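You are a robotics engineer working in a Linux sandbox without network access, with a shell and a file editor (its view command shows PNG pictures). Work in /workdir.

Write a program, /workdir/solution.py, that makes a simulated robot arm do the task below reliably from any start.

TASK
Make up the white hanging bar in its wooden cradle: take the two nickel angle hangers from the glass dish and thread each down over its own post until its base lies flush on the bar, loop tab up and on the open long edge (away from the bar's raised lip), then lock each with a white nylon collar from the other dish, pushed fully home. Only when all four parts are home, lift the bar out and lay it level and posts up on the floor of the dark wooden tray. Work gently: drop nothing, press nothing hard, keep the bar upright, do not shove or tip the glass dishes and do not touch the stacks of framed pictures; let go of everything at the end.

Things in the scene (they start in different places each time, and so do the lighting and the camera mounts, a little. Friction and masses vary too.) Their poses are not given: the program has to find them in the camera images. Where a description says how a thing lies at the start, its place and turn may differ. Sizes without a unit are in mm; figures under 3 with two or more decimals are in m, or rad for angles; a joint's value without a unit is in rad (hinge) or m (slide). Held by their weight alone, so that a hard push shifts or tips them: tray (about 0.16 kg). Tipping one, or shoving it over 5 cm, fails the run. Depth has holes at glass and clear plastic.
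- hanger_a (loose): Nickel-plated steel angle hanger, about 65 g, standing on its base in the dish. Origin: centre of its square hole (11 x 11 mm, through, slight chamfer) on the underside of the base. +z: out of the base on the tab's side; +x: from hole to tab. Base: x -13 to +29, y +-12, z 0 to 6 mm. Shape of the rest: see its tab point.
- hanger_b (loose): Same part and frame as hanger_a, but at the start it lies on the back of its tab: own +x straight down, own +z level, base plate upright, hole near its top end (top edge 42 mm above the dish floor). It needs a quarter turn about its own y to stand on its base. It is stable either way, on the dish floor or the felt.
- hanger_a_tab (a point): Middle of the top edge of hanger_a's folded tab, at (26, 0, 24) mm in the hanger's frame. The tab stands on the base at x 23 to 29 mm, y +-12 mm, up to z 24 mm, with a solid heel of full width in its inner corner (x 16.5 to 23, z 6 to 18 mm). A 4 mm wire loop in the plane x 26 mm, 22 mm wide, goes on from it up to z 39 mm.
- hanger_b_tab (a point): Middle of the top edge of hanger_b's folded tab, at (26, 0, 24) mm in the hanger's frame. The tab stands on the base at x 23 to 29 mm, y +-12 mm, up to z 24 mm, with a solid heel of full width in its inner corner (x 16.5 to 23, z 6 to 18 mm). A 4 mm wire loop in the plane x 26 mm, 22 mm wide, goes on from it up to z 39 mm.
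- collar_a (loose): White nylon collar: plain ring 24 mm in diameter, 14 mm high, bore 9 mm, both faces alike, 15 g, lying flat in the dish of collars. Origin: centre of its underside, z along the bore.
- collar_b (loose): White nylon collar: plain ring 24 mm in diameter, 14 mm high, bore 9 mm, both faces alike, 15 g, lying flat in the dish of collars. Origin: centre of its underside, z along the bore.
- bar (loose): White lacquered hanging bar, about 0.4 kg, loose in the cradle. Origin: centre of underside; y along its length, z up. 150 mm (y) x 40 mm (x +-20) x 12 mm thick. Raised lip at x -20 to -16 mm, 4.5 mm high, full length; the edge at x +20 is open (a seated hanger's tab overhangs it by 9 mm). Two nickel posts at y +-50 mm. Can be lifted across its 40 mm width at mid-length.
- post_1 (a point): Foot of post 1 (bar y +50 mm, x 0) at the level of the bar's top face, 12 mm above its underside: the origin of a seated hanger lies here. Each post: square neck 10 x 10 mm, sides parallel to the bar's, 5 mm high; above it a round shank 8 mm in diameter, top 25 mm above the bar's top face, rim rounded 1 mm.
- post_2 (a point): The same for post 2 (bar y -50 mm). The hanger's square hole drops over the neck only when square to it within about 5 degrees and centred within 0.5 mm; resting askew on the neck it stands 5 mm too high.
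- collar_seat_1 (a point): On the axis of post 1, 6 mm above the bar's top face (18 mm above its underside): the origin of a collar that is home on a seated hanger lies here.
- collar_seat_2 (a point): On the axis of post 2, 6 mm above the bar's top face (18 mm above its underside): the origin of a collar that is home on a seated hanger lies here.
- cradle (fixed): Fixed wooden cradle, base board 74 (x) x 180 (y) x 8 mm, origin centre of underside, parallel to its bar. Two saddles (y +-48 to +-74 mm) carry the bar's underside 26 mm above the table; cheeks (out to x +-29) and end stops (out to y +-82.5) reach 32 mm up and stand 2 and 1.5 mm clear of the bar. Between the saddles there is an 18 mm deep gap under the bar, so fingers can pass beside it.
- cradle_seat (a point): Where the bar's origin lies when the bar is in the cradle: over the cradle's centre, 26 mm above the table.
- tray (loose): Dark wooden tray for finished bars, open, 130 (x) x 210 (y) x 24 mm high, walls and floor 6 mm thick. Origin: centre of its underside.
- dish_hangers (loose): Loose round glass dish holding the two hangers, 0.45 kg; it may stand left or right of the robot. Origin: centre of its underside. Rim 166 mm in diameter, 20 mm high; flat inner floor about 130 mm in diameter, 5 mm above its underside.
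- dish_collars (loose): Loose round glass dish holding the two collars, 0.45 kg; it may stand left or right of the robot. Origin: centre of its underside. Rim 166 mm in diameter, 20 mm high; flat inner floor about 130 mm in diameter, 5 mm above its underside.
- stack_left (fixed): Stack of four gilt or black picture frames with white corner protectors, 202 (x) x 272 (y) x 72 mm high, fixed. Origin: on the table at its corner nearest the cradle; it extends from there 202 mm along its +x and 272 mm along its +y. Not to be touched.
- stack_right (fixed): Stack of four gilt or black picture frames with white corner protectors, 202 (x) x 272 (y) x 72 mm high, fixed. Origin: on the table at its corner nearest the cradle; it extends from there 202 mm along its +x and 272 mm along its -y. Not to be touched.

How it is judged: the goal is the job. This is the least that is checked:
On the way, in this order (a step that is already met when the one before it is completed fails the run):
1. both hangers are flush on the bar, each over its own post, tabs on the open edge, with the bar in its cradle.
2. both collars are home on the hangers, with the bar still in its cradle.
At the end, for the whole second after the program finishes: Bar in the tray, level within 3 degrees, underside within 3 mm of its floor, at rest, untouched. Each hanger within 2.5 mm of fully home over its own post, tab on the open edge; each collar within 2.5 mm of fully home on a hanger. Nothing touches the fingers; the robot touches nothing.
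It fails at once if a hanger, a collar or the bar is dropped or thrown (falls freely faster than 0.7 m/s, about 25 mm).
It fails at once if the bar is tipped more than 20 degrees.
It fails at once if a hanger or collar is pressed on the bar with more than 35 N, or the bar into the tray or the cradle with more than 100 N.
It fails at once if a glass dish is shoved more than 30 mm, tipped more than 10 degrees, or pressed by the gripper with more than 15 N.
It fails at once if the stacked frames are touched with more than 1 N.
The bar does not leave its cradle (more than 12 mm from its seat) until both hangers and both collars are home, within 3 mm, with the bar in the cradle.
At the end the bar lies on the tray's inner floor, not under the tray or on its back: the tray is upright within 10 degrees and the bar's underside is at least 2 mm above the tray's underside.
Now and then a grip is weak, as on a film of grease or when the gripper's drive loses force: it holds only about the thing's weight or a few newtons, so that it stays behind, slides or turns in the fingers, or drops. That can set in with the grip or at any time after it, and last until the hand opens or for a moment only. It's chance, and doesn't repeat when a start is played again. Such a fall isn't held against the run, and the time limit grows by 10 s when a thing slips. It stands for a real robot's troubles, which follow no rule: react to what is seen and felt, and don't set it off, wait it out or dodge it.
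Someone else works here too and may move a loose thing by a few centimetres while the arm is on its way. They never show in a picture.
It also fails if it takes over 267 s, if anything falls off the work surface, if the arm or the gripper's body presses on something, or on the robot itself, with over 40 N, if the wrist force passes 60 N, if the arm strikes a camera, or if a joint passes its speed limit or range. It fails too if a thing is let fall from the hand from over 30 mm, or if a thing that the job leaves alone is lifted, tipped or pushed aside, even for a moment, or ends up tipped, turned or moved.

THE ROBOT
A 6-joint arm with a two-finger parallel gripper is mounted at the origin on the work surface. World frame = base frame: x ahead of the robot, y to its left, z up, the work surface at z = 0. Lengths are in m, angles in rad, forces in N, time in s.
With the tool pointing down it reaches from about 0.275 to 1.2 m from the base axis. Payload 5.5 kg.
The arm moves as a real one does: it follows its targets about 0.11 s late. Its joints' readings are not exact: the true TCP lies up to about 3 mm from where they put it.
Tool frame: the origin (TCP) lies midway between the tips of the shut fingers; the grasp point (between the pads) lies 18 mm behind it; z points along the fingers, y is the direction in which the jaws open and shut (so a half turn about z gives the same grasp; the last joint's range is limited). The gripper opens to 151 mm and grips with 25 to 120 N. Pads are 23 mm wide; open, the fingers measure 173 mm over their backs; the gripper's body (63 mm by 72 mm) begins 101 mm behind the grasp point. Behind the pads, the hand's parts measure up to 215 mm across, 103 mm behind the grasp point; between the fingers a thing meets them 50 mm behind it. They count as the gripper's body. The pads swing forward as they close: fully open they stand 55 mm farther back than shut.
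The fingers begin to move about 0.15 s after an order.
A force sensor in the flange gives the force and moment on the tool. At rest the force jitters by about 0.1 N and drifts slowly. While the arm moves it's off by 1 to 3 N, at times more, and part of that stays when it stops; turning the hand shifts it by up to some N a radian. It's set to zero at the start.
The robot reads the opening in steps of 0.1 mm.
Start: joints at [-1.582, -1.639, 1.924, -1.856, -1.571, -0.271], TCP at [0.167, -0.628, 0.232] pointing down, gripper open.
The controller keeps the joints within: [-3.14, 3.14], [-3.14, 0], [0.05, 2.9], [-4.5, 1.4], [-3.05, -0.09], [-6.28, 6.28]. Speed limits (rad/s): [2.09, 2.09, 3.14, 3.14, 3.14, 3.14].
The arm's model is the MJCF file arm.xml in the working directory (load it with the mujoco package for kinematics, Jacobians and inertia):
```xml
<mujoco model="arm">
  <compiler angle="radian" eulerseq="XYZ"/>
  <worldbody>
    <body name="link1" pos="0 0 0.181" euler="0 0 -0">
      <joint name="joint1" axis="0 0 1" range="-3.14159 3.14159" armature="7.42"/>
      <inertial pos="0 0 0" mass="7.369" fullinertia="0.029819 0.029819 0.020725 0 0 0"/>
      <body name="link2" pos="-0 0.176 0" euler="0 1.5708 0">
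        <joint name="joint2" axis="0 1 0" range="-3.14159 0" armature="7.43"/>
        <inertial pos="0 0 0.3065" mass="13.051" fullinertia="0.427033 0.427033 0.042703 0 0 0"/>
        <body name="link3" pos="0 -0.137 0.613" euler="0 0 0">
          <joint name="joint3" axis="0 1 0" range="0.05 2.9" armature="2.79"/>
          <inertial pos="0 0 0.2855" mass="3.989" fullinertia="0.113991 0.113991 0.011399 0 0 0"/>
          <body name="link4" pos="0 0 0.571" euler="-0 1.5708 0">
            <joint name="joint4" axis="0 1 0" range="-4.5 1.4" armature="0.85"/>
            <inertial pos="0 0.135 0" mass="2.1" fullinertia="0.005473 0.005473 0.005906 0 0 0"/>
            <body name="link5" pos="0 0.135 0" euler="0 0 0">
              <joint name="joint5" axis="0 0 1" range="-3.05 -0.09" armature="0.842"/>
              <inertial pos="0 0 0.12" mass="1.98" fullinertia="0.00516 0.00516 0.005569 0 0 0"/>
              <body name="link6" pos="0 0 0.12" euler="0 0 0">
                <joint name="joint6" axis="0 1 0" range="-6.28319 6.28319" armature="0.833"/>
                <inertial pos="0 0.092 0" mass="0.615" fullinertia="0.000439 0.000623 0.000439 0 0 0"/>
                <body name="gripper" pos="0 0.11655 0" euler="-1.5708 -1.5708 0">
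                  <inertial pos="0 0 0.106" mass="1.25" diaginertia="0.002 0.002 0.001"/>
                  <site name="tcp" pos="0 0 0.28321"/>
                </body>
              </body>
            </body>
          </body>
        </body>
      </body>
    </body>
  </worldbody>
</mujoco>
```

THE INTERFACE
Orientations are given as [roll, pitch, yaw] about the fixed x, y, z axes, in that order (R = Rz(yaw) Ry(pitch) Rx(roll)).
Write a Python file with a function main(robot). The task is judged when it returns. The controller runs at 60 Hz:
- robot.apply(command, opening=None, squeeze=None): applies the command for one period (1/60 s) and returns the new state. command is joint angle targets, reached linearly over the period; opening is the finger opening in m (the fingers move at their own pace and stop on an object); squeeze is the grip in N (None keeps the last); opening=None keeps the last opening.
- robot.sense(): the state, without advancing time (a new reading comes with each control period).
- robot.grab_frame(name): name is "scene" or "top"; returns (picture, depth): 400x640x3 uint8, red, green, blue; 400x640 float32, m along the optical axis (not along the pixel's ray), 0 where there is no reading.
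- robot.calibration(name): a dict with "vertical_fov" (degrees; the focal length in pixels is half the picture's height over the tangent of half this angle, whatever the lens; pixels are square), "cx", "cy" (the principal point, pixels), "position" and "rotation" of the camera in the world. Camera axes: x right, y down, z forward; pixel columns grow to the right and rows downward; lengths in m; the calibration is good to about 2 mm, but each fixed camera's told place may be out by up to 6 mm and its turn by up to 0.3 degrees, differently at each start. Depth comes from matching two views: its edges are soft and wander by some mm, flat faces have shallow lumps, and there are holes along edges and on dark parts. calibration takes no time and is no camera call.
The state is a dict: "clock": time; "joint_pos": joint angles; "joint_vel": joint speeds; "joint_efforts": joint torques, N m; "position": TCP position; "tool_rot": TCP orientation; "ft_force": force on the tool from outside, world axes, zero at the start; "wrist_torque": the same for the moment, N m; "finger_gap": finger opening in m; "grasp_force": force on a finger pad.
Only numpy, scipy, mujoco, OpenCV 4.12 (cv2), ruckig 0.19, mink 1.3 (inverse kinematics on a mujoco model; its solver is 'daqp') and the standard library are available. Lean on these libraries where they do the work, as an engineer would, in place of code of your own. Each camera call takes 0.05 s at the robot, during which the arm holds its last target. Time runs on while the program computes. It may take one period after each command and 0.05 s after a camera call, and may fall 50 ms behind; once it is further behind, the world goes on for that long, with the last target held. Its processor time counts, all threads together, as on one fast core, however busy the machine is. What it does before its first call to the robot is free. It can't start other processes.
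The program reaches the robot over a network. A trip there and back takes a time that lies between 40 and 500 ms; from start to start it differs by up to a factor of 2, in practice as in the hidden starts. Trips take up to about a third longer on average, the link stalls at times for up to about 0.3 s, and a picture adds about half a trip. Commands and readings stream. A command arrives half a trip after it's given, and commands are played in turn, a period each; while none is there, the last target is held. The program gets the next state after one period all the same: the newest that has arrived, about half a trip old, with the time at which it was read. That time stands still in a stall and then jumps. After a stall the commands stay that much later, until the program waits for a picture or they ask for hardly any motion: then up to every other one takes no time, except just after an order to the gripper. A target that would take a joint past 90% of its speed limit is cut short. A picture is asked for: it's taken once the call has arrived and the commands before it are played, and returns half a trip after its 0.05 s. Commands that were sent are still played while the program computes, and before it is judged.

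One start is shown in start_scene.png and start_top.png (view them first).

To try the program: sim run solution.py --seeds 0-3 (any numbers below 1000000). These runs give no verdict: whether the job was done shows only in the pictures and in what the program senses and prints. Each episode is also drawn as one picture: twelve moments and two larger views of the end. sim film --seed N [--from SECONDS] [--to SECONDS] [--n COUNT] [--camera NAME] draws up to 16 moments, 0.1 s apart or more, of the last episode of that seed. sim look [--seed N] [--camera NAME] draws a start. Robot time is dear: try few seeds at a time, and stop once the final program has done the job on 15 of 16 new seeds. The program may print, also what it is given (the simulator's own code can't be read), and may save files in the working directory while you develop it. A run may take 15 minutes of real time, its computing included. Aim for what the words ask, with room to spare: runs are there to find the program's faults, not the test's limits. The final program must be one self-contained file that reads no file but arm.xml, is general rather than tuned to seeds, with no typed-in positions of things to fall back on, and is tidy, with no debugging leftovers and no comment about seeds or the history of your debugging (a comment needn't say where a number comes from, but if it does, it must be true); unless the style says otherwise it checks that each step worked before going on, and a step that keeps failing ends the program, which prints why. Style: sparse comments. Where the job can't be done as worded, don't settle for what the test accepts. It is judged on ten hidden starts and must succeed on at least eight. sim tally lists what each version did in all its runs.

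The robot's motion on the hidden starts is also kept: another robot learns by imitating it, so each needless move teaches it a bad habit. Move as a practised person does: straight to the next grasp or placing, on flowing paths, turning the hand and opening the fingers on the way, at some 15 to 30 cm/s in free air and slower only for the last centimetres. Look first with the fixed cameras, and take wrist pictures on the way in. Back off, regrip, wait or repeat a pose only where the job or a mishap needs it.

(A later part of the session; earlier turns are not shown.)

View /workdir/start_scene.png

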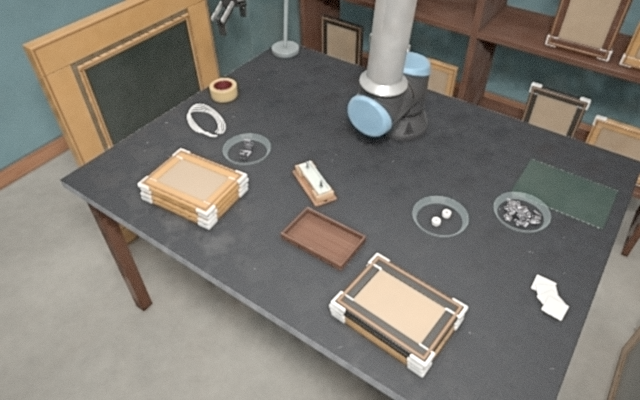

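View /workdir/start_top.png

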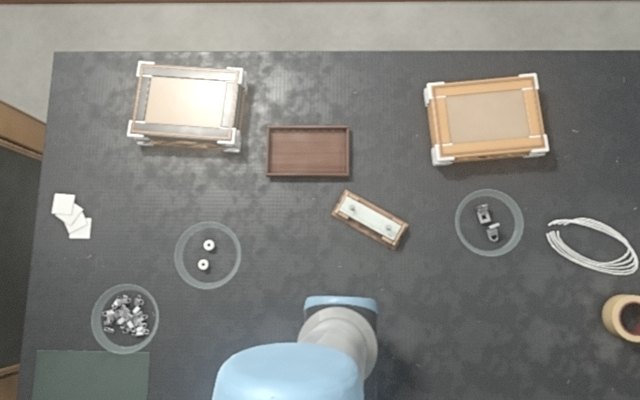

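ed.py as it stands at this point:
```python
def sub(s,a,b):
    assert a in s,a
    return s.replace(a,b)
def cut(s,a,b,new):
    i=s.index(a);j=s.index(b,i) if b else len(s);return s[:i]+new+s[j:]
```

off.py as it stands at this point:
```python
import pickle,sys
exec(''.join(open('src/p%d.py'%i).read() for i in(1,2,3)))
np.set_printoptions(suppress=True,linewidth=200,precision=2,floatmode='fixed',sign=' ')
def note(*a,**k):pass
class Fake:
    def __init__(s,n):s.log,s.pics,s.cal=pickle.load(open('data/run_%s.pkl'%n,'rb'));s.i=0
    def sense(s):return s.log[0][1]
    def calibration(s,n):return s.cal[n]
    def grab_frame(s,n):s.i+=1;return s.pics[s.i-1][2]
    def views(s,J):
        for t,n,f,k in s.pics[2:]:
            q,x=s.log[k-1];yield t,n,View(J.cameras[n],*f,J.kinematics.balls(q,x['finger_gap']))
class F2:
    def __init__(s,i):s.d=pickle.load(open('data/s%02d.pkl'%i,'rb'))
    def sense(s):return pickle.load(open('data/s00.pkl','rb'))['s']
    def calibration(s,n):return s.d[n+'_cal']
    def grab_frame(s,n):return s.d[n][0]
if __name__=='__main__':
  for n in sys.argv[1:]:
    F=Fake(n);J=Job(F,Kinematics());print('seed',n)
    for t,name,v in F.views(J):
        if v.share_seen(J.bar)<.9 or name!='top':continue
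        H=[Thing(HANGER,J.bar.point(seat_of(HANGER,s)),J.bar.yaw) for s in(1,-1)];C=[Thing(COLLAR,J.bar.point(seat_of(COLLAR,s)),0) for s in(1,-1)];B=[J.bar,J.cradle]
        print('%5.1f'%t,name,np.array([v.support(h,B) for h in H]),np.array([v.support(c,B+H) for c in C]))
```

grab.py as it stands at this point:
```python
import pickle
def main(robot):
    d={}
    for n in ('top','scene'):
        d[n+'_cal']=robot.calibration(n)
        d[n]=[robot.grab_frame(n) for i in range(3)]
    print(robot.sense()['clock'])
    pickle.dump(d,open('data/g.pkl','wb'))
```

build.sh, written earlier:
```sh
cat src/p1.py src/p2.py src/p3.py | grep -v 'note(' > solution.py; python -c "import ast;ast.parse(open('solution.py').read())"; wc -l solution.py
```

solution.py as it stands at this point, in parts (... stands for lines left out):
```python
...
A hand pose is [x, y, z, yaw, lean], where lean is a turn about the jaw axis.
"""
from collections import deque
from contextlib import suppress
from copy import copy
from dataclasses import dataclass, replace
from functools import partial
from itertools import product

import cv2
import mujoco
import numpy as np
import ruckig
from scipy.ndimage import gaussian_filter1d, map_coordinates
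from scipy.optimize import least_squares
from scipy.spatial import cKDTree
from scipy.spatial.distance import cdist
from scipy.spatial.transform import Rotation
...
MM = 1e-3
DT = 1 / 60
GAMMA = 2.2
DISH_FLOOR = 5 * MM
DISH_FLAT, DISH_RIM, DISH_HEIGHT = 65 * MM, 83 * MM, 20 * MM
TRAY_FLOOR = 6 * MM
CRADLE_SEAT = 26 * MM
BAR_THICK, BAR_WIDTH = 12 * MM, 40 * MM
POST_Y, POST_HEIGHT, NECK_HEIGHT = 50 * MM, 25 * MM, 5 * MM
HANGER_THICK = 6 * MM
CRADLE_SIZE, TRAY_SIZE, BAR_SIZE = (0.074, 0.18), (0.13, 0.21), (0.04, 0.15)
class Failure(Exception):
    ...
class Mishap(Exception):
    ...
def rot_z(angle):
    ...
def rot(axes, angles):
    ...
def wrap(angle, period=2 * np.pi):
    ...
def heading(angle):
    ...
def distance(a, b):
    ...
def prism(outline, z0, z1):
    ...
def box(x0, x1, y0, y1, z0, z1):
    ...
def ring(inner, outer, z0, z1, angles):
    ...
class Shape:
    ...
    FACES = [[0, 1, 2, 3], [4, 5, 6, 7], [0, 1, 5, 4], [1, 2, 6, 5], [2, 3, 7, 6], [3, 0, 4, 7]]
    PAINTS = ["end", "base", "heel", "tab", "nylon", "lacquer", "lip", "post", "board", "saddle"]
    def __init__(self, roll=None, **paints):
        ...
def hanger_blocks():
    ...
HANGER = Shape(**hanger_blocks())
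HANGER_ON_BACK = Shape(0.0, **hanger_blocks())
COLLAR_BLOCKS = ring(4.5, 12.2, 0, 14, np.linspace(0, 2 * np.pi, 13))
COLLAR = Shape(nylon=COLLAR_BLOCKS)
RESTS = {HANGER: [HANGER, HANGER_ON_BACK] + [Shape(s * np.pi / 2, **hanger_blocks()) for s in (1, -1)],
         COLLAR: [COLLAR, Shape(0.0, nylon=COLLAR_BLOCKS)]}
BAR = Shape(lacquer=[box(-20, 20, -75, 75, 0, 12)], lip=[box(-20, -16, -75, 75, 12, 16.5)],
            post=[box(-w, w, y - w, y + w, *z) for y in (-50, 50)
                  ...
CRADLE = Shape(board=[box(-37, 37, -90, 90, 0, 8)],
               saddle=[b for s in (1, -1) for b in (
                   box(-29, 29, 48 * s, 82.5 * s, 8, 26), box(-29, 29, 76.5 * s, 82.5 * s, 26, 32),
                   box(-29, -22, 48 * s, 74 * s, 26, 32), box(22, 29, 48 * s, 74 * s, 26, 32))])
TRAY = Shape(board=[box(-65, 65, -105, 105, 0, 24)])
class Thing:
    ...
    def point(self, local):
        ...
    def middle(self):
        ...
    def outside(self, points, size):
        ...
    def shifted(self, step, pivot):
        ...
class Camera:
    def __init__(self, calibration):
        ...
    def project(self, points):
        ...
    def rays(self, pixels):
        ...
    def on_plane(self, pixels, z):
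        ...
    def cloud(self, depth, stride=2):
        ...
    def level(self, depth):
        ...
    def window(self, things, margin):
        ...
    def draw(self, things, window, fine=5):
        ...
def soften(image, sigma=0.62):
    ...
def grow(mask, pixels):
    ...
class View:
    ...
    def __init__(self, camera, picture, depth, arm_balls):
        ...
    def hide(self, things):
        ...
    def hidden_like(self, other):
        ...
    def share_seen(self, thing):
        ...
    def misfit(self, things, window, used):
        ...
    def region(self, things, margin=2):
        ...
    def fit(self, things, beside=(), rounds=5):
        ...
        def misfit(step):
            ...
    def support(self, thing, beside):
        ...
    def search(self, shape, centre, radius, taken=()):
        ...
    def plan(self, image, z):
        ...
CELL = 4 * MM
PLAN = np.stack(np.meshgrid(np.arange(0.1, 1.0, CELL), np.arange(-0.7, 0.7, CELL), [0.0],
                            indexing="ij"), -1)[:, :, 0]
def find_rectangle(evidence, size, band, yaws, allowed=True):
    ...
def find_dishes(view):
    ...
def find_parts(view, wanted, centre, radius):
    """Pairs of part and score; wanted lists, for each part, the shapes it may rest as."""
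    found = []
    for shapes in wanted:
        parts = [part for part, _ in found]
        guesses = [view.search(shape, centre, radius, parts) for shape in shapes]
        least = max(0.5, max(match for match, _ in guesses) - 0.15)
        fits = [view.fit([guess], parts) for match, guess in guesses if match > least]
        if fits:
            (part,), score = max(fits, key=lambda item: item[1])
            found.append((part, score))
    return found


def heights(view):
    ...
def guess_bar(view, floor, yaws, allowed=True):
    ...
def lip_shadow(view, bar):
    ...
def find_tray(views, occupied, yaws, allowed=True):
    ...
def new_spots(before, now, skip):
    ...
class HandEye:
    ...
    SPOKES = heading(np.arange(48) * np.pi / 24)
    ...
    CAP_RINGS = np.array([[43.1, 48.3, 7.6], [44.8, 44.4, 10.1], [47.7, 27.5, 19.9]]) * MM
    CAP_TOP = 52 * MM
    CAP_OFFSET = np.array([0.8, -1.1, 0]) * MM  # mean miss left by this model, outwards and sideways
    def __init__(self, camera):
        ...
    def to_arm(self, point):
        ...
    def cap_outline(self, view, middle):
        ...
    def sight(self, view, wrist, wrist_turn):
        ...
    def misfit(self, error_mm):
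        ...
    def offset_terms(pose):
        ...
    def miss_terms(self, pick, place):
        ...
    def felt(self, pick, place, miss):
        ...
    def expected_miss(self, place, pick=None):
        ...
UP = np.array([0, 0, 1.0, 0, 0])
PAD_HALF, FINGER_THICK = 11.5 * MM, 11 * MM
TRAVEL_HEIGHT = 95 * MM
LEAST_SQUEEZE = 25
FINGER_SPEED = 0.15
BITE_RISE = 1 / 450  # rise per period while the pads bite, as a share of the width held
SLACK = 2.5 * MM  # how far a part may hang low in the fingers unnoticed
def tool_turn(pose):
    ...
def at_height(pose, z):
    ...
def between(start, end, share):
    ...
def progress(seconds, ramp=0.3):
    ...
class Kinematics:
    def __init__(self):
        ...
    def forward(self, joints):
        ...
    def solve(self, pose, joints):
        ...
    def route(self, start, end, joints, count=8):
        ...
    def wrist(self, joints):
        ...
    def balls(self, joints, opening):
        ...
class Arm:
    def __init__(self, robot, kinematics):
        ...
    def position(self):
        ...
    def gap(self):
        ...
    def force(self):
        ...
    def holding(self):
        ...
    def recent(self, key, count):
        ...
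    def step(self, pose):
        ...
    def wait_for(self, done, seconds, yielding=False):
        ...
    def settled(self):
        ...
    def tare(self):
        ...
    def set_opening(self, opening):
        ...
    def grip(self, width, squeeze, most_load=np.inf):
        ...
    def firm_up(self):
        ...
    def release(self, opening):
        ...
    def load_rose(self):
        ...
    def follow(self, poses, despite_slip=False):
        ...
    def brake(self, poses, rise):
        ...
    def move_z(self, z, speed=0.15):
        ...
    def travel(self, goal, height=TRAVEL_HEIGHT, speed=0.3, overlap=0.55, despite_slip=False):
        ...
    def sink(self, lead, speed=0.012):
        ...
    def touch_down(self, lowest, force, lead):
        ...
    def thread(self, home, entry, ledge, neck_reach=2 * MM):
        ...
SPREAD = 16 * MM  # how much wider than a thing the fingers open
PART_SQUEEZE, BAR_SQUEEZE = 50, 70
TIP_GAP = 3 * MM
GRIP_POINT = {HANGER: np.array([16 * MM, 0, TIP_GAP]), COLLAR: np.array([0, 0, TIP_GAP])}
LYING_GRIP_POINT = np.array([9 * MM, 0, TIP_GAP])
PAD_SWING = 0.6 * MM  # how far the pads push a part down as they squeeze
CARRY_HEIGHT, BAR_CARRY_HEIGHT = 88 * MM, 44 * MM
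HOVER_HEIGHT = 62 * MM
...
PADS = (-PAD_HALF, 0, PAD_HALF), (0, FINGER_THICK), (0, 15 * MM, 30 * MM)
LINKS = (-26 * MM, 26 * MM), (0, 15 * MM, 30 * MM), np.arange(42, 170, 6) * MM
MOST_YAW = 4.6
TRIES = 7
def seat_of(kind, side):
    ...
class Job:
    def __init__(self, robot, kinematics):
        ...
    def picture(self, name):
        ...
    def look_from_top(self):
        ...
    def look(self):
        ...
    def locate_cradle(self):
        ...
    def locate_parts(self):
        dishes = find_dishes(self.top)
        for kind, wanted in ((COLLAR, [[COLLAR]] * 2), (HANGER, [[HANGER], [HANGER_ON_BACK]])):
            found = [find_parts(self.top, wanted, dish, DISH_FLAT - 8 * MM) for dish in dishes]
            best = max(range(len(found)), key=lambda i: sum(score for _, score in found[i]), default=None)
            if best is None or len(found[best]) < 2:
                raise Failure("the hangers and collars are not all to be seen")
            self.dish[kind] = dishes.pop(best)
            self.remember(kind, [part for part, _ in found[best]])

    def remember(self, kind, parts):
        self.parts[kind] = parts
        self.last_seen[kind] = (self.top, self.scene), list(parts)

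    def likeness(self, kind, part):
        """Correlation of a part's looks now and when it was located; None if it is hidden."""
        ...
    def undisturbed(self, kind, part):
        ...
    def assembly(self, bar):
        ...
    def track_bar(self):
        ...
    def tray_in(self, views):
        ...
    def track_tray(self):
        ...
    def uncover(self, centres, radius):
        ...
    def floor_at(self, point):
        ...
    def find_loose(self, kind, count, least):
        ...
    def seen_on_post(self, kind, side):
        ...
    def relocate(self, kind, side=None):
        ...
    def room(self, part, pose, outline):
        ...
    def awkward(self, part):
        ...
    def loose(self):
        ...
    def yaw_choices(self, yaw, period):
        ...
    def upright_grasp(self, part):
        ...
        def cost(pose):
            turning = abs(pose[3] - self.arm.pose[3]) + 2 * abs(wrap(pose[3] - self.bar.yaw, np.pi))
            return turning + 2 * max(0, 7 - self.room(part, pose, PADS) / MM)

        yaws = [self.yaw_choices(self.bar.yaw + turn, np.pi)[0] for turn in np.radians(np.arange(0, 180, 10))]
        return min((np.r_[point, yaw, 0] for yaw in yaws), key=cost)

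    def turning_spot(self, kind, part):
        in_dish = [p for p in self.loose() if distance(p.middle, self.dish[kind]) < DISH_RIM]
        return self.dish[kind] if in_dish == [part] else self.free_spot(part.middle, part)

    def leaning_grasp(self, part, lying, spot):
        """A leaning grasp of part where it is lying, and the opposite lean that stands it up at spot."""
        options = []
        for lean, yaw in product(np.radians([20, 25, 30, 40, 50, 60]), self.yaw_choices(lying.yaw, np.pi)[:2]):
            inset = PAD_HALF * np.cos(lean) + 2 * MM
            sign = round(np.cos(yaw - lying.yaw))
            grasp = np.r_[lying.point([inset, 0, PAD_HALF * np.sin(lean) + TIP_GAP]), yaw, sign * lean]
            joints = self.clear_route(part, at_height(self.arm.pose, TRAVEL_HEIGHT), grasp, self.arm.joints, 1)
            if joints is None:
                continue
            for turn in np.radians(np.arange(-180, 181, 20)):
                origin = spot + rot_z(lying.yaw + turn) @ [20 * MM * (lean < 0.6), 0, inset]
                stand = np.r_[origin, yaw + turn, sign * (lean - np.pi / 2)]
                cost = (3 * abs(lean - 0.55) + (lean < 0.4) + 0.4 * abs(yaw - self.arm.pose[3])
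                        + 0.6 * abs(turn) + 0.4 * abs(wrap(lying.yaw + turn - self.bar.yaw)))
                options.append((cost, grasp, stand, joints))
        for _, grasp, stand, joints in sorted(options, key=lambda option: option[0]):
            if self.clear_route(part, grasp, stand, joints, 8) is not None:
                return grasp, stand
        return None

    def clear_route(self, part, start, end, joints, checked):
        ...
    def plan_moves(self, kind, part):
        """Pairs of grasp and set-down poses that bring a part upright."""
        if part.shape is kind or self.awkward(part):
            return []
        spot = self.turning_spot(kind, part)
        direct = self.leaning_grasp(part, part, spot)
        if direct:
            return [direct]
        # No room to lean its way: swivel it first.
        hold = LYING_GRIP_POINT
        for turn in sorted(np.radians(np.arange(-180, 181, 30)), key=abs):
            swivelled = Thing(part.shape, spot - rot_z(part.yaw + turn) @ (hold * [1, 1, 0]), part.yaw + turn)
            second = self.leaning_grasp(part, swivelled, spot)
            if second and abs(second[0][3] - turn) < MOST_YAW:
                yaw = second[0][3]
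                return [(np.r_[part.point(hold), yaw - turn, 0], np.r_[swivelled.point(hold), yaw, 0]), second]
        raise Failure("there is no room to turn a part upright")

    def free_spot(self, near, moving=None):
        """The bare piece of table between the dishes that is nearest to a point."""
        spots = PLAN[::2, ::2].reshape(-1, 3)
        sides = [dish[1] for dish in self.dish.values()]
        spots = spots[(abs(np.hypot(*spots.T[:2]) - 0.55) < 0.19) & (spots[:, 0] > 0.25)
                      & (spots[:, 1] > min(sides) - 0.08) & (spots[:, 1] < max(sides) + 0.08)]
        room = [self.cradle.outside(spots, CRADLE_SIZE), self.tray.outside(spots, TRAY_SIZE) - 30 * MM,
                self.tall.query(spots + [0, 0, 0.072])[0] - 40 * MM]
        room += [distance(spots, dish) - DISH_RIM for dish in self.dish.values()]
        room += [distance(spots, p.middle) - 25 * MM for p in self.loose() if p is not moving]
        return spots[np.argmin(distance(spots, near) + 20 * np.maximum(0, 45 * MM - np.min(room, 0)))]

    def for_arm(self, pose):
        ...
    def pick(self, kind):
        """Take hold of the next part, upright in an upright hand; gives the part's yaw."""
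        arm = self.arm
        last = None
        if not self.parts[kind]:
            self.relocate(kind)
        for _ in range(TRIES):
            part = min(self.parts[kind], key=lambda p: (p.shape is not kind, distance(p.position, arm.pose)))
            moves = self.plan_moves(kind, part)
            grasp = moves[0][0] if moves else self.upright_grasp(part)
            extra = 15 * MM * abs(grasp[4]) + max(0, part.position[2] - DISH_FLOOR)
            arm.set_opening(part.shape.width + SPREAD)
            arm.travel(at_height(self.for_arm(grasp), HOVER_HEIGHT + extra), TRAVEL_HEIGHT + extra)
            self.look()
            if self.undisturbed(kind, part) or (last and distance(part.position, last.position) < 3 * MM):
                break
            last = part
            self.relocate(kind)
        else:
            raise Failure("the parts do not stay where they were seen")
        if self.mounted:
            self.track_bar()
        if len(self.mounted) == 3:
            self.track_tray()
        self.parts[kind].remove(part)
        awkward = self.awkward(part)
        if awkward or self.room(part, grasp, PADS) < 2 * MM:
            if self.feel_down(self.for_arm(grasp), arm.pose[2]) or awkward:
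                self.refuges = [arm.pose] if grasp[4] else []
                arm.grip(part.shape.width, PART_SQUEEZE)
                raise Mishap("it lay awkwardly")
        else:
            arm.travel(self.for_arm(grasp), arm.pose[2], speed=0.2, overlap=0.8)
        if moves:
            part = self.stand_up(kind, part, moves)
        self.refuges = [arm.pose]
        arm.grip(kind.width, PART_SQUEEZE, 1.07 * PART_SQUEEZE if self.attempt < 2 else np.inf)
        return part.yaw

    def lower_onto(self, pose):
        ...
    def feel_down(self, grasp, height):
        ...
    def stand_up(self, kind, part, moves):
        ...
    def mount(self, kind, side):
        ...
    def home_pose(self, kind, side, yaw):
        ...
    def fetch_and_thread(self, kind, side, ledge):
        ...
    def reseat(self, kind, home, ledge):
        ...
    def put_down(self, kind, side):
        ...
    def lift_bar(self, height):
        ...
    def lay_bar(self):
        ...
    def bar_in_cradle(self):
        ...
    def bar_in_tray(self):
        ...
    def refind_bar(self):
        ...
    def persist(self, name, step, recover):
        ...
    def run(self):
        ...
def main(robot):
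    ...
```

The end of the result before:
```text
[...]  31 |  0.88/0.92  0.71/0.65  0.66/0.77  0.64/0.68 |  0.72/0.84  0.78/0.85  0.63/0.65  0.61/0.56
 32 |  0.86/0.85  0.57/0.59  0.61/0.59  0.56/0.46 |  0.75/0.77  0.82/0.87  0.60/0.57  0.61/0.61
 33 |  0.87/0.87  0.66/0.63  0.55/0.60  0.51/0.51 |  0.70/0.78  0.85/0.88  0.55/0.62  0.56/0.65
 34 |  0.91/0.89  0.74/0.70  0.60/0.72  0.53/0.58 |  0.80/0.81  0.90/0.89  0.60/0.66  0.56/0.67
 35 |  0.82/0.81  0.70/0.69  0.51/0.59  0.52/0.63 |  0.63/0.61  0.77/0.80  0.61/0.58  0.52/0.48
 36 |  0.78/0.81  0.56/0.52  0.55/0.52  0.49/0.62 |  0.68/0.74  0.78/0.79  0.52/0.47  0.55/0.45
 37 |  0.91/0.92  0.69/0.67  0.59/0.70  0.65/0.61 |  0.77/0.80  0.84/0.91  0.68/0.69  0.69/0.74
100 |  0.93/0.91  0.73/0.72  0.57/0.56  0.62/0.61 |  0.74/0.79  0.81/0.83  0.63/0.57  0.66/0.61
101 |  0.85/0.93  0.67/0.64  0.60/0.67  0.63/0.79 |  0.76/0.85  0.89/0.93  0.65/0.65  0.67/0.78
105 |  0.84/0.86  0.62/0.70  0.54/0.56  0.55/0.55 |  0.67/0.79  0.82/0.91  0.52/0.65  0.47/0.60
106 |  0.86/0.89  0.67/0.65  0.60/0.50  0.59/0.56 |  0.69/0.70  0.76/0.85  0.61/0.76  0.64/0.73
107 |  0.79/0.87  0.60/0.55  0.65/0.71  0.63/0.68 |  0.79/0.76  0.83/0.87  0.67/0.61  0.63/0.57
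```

```bash
cd /workdir; python - <<'E'
from ed import *
s=open('src/p1.py').read()
s=cut(s,"        fits = [view.fit([guess], parts)","    return found",'''        fits = [(*view.fit([guess], parts), match) for match, guess in guesses if match > least]
        if fits:
            (part,), fit, match = max(fits, key=lambda item: item[1] + item[2])
            found.append((part, fit + match))
''')
open('src/p1.py','w').write(s)
s=open('src/p3.py').read()
s=cut(s,"        for kind, wanted in","    def remember",'''        for kind, orders in ((COLLAR, [[[COLLAR]] * 2]), (HANGER, list(permutations([[HANGER], [HANGER_ON_BACK]])))):
            options = [(find_parts(self.top, wanted, dish, DISH_FLAT - 8 * MM), index)
                       for index, dish in enumerate(dishes) for wanted in orders]
            found, index = max(options, key=lambda option: sum(score for _, score in option[0]), default=([], 0))
            if len(found) < 2:
                raise Failure("the hangers and collars are not all to be seen")
            self.dish[kind] = dishes.pop(index)
            self.remember(kind, [part for part, _ in found])

''')
s=sub(s,"1.07 * PART_SQUEEZE if self.attempt < 2 else np.inf)","most_load=(1.07 if self.attempt < 2 else 1.09) * PART_SQUEEZE)")
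s=cut(s,"    def turning_spot","    def leaning_grasp",'''    def turning_spots(self, kind, part):
        spots = [self.free_spot(part.middle, part, margin) for margin in (45 * MM, 90 * MM)]
        if all(p is part or distance(p.middle, self.dish[kind]) > DISH_RIM for p in self.loose()):
            spots.append(self.dish[kind])
        return sorted(spots, key=lambda spot: distance(spot, part.middle))

''')
s=cut(s,"        spot = self.turning_spot(","    def free_spot",'''        for spot in self.turning_spots(kind, part):
            direct = self.leaning_grasp(part, part, spot)
            if direct:
                return [direct]
            # No room to lean where it lies: move it to the spot and swivel it first.
            for turn in sorted(np.radians(np.arange(-180, 181, 30)), key=abs):
                yaw = part.yaw + turn
                moved = Thing(part.shape, spot - rot_z(yaw) @ (LYING_GRIP_POINT * [1, 1, 0]), yaw)
                second = self.leaning_grasp(part, moved, spot)
                if second and abs(second[0][3] - turn) < MOST_YAW:
                    take = np.r_[part.point(LYING_GRIP_POINT), second[0][3] - turn, 0]
                    return [(take, np.r_[moved.point(LYING_GRIP_POINT), second[0][3], 0]), second]
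        raise Failure("there is no room to turn a part upright")

''')
s=sub(s,"near, moving=None):","near, moving=None, margin=45 * MM):").replace("np.maximum(0, 45 * MM - np.min","np.maximum(0, margin - np.min")
open('src/p3.py','w').write(s)
s=open('src/p1.py').read()
open('src/p1.py','w').write(sub(s,"import product","import permutations, product"))
E
bash build.sh; export OMP_NUM_THREADS=1 OPENBLAS_NUM_THREADS=1; cat > t10.py <<'E'
from off import *
from multiprocessing import Pool
def f(i):
    J=Job(F2(i),Kinematics());o='%d '%i+str(sorted((RESTS[HANGER].index(p.shape),round(float(p.yaw%6.283),1)) for p in J.parts[HANGER]));r=np.random.default_rng(i);bad=0
    p=np.r_[J.bar.position+[0,0,.015],J.bar.yaw,0];J.arm.joints=J.kinematics.route(J.arm.pose,p,J.arm.joints)[-1];J.arm.pose=p
    for k in range(10):
        J.parts[HANGER]=[];a=r.random();b=Thing(RESTS[HANGER][1+k%3],J.free_spot(J.bar.position*a+J.dish[HANGER]*(1-a)),r.random()*6.28);J.parts[HANGER]=[b]
        try:J.plan_moves(HANGER,b)
        except Failure:bad+=1
    return o+' bad %d'%bad
print(*Pool(4).map(f,list(range(16))+[30,31,32,33,34,35,36,37,100,101,105,106,107]),sep='; ')
E
python t10.py; sim run solution.py --seeds 107 | sed 's/(forces smoothed.*limit)//';  sim run solution.py --seeds 200-207 | sed 's/(forces smoothed.*limit)//'
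```

```text
1410 solution.py
0 [(0, 5.0), (1, 2.0)] bad 0; 1 [(0, 4.7), (1, 0.8)] bad 0; 2 [(0, 5.1), (1, 1.8)] bad 0; 3 [(0, 2.2), (1, 4.6)] bad 0; 4 [(0, 5.3), (1, 2.1)] bad 0; 5 [(0, 0.5), (1, 3.7)] bad 0; 6 [(0, 0.8), (1, 3.3)] bad 0; 7 [(0, 5.9), (1, 3.3)] bad 0; 8 [(0, 2.9), (1, 0.3)] bad 0; 9 [(0, 3.7), (1, 0.7)] bad 0; 10 [(0, 5.9), (1, 2.6)] bad 0; 11 [(0, 4.8), (1, 2.1)] bad 0; 12 [(0, 5.6), (1, 2.8)] bad 0; 13 [(0, 0.6), (1, 3.9)] bad 0; 14 [(0, 3.8), (1, 0.2)] bad 0; 15 [(0, 5.5), (1, 2.0)] bad 0; 30 [(0, 1.9), (1, 4.8)] bad 0; 31 [(0, 1.4), (1, 4.5)] bad 0; 32 [(0, 1.0), (1, 3.5)] bad 0; 33 [(0, 0.5), (1, 3.0)] bad 0; 34 [(0, 2.3), (1, 5.7)] bad 0; 35 [(0, 4.3), (1, 0.6)] bad 0; 36 [(0, 0.6), (1, 3.4)] bad 0; 37 [(0, 3.1), (1, 0.1)] bad 0; 100 [(0, 5.5), (1, 2.0)] bad 0; 101 [(0, 2.6), (1, 5.9)] bad 0; 105 [(0, 1.6), (1, 4.7)] bad 0; 106 [(0, 1.0), (1, 4.8)] bad 0; 107 [(0, 3.1), (1, 5.8)] bad 0
seed 107: ran (63.63 s, 1.61 s of it while the program computed)
  peaks : {'wrist_N': 13.48, 'joint_speed': 0.63}
  printed:
    bar: it may not lie flat
    The bar is made up and lies in the tray.
seed 107 drawn, picture: /workdir/pics/film_78_107.png
1 run
seed 200: ran (70.14 s, 1.75 s of it while the program computed)
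  peaks : {'wrist_N': 17.78, 'joint_speed': 0.63}
  printed:
    first collar: it slipped in the fingers
    The bar is made up and lies in the tray.
seed 201: ran (58.31 s, 1.34 s of it while the program computed)
  peaks : {'wrist_N': 14.58, 'joint_speed': 0.63}
  printed:
    The bar is made up and lies in the tray.
seed 202: ran (104.35 s, 4.39 s of it while the program computed)
  peaks : {'wrist_N': 14.38, 'joint_speed': 0.63}
  printed:
    first hanger: it slipped in the fingers
    first hanger: it slipped in the fingers
    second hanger: it slipped in the fingers
    The bar is made up and lies in the tray.
seed 203: ran (75.21 s, 1.65 s of it while the program computed)
  peaks : {'wrist_N': 16.77, 'joint_speed': 0.63}; upsets: ['tray was moved 23 mm at 69.1 s']
  printed:
    second hanger: it slipped in the fingers
    The bar is made up and lies in the tray.
seed 204: ran (66.12 s, 1.65 s of it while the program computed)
  peaks : {'wrist_N': 15.51, 'joint_speed': 0.63}
  printed:
    second hanger: it slipped in the fingers
    The bar is made up and lies in the tray.
seed 205: ran (66.09 s, 1.33 s of it while the program computed)
  peaks : {'wrist_N': 15.57, 'joint_speed': 0.63}; upsets: ['tray was moved 21 mm at 4.5 s']
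  printed:
    The bar is made up and lies in the tray.
seed 206: ran (67.08 s, 1.34 s of it while the program computed)
  peaks : {'wrist_N': 14.39, 'joint_speed': 0.63}; upsets: ['tray was moved 22 mm at 4.4 s']
  printed:
    The bar is made up and lies in the tray.
seed 207: ran (94.21 s, 2.73 s of it while the program computed)
  peaks : {'wrist_N': 17.48, 'joint_speed': 0.63}; upsets: ['tray was moved 16 mm at 3.8 s']
  printed:
    first hanger: it slipped in the fingers
    second hanger: it slipped in the fingers
    second collar: it slipped in the fingers
    The bar is made up and lies in the tray.
seed 200 drawn, picture: /workdir/pics/film_86_200.png
seed 201 drawn, picture: /workdir/pics/film_86_201.png
seed 202 drawn, picture: /workdir/pics/film_86_202.png
seed 203 drawn, picture: /workdir/pics/film_86_203.png
seed 204 drawn, picture: /workdir/pics/film_86_204.png
seed 205 drawn, picture: /workdir/pics/film_86_205.png
seed 206 drawn, picture: /workdir/pics/film_86_206.png
seed 207 drawn, picture: /workdir/pics/film_86_207.png
8 run
```

```bash
cd /workdir; sim run solution.py --seeds 208-215 | sed 's/(forces smoothed.*limit)//' | grep -v drawn; cat > ends.py <<'E'
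import cv2,glob,numpy as np,sys
O=[]
for s in range(200,216):
    a=cv2.imread(sorted(glob.glob('pics/film_*_%d.png'%s))[-1])[675:,600:];f=a.astype(float);b,g,r=cv2.split(f)
    m=((r-g>12)&(r-g>1.3*(g-b))&(r<170)).astype(np.float32);m[:170]=0;m[340:]=0;m[:,:170]=0;m[:,400:]=0
    y,x=np.unravel_index(cv2.blur(m,(70,45)).argmax(),m.shape);c=cv2.resize(a[y-48:y+37,x-55:x+55],None,fx=4,fy=4,interpolation=2);cv2.putText(c,str(s),(5,20),0,.7,(0,255,255),2);O.append(c)
cv2.imwrite('a.png',np.vstack([np.hstack(O[i:i+4]) for i in range(0,16,4)]))
E
python ends.py
```

View /workdir/a.png

```text
seed 208: ran (90.81 s, 2.48 s of it while the program computed)
  peaks : {'wrist_N': 15.75, 'joint_speed': 0.63}
  printed:
    second hanger: it slipped in the fingers
    second collar: it slipped in the fingers
    bar: it may not lie flat
    The bar is made up and lies in the tray.
seed 209: ran (59.94 s, 1.32 s of it while the program computed)
  peaks : {'wrist_N': 15.7, 'joint_speed': 0.63}
  printed:
    The bar is made up and lies in the tray.
seed 210: ran (73.82 s, 2.21 s of it while the program computed)
  peaks : {'wrist_N': 14.46, 'joint_speed': 0.63}; upsets: ['tray was moved 23 mm at 19.6 s']
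  printed:
    first hanger: it slipped in the fingers
    The bar is made up and lies in the tray.
seed 211: ran (59.7 s, 1.32 s of it while the program computed)
  peaks : {'wrist_N': 13.29, 'joint_speed': 0.63}; upsets: ['tray was moved 22 mm at 4.6 s']
  printed:
    The bar is made up and lies in the tray.
seed 212: ran (61.65 s, 1.32 s of it while the program computed)
  peaks : {'wrist_N': 13.57, 'joint_speed': 0.63}
  printed:
    The bar is made up and lies in the tray.
seed 213: ran (69.59 s, 1.37 s of it while the program computed)
  peaks : {'wrist_N': 12.52, 'joint_speed': 0.63}
  printed:
    second collar: it slipped in the fingers
    The bar is made up and lies in the tray.
seed 214: ran (70.8 s, 1.43 s of it while the program computed)
  peaks : {'wrist_N': 13.67, 'joint_speed': 0.63}; upsets: ['tray was moved 24 mm at 3.7 s']
  printed:
    second collar: it slipped in the fingers
    The bar is made up and lies in the tray.
seed 215: ran (61.53 s, 1.27 s of it while the program computed)
  peaks : {'wrist_N': 18.1, 'joint_speed': 0.63}; upsets: ['tray was moved 25 mm at 3.7 s']
  printed:
    The bar is made up and lies in the tray.
8 run
```

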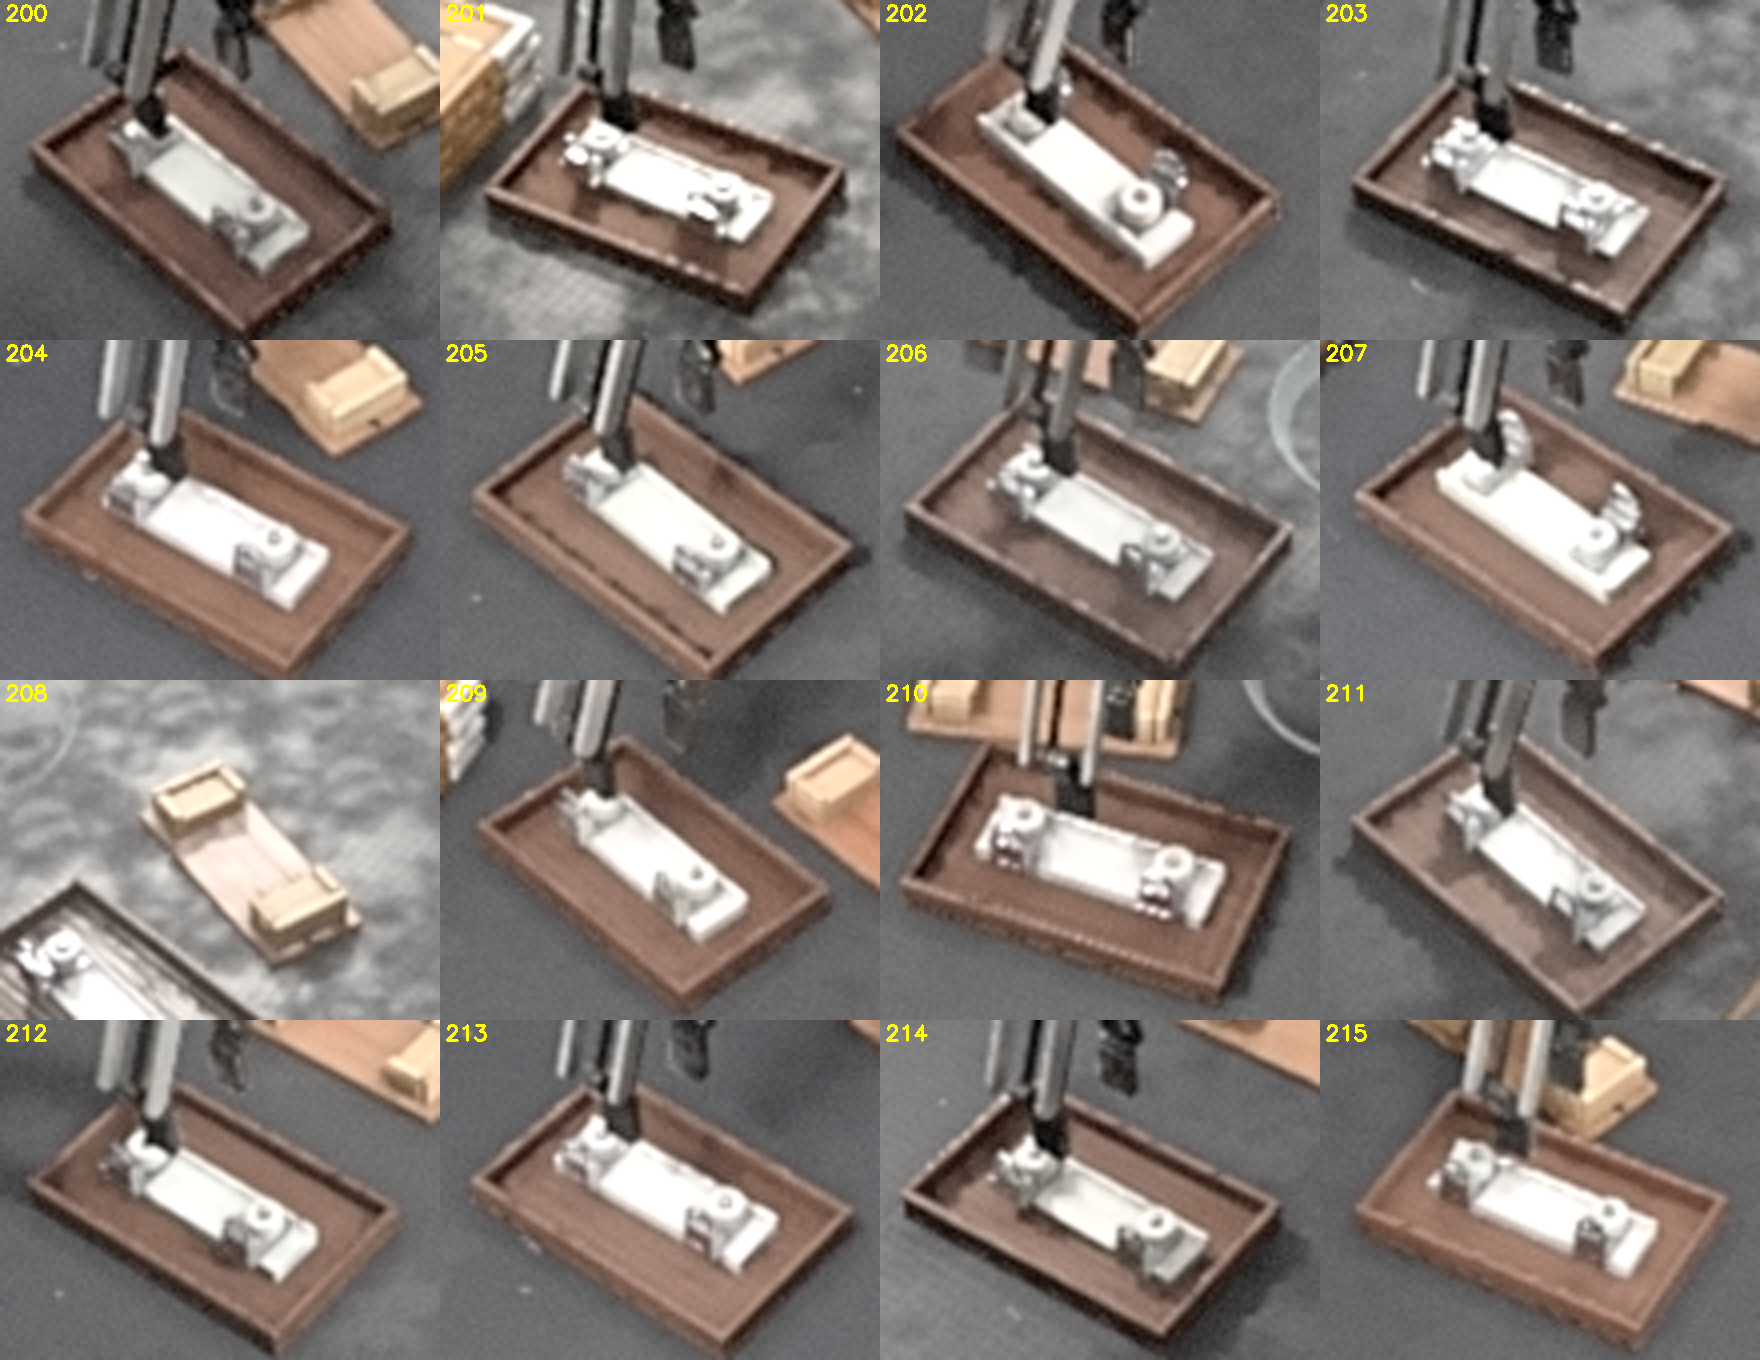

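```bash
cd /workdir; cp $(ls pics/film_*_208.png) c.png; sim tally | tail -4; for s in 202 207; do sim run grab.py --seeds $s >/dev/null; mv data/g.pkl data/s$s.pkl; done; cat > t11.py <<'E'
from off import *
O=[]
for i in (202,207,1,8):
    J=Job(F2(i),Kinematics());print(i,J.bar.yaw,[lip_shadow(v,replace(J.bar,yaw=J.bar.yaw+a)) for v in(J.top,J.scene) for a in(0,np.pi)]);r=[]
    for v in(J.top,J.scene):
        u=v.camera.project(J.bar.middle).astype(int);r.append(cv2.resize(v.colour[u[1]-25:u[1]+25,u[0]-40:u[0]+40],None,fx=6,fy=6,interpolation=2))
    O.append(np.vstack(r))
cv2.imwrite('a.png',np.hstack(O)[...,::-1])
E
python t11.py
```

View /workdir/a.png

View /workdir/c.png

```text
version 39, dev.py: 1 runs, on seeds 20; peak wrist force 14 N, highest fall 5 mm, largest shift of a thing to be left alone 0 mm
version 40, dev.py: 1 runs, on seeds 21; peak wrist force 13 N, highest fall 37 mm, largest shift of a thing to be left alone 0 mm
version 41, solution.py: 8 runs, on seeds 100-107; peak wrist force 16 N, highest fall 2 mm, largest shift of a thing to be left alone 0 mm
version 42, solution.py as it stands: 17 runs, on seeds 107,200-215; peak wrist force 18 N, highest fall 2 mm, largest shift of a thing to be left alone 0 mm
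202 0.12135852448149465 [np.float32(4.9805603), np.float32(-0.18910217), np.float32(-35.0831), np.float32(0.0)]
207 0.17483120440523 [np.float32(1.9097595), np.float32(0.0), np.float32(-6.231018), np.float32(0.0)]
1 -0.0994714669522704 [np.float32(2.1175842), np.float32(0.0), np.float32(-29.989021), np.float32(0.002380371)]
8 -0.2719694179843629 [np.float32(1.195694), np.float32(-1.7577057), np.float32(-2.6183014), np.float32(-2.4113464)]
[ WARN:0@3.610] global loadsave.cpp:1063 imwrite_ Unsupported depth image for selected encoder is fallbacked to CV_8U.
```

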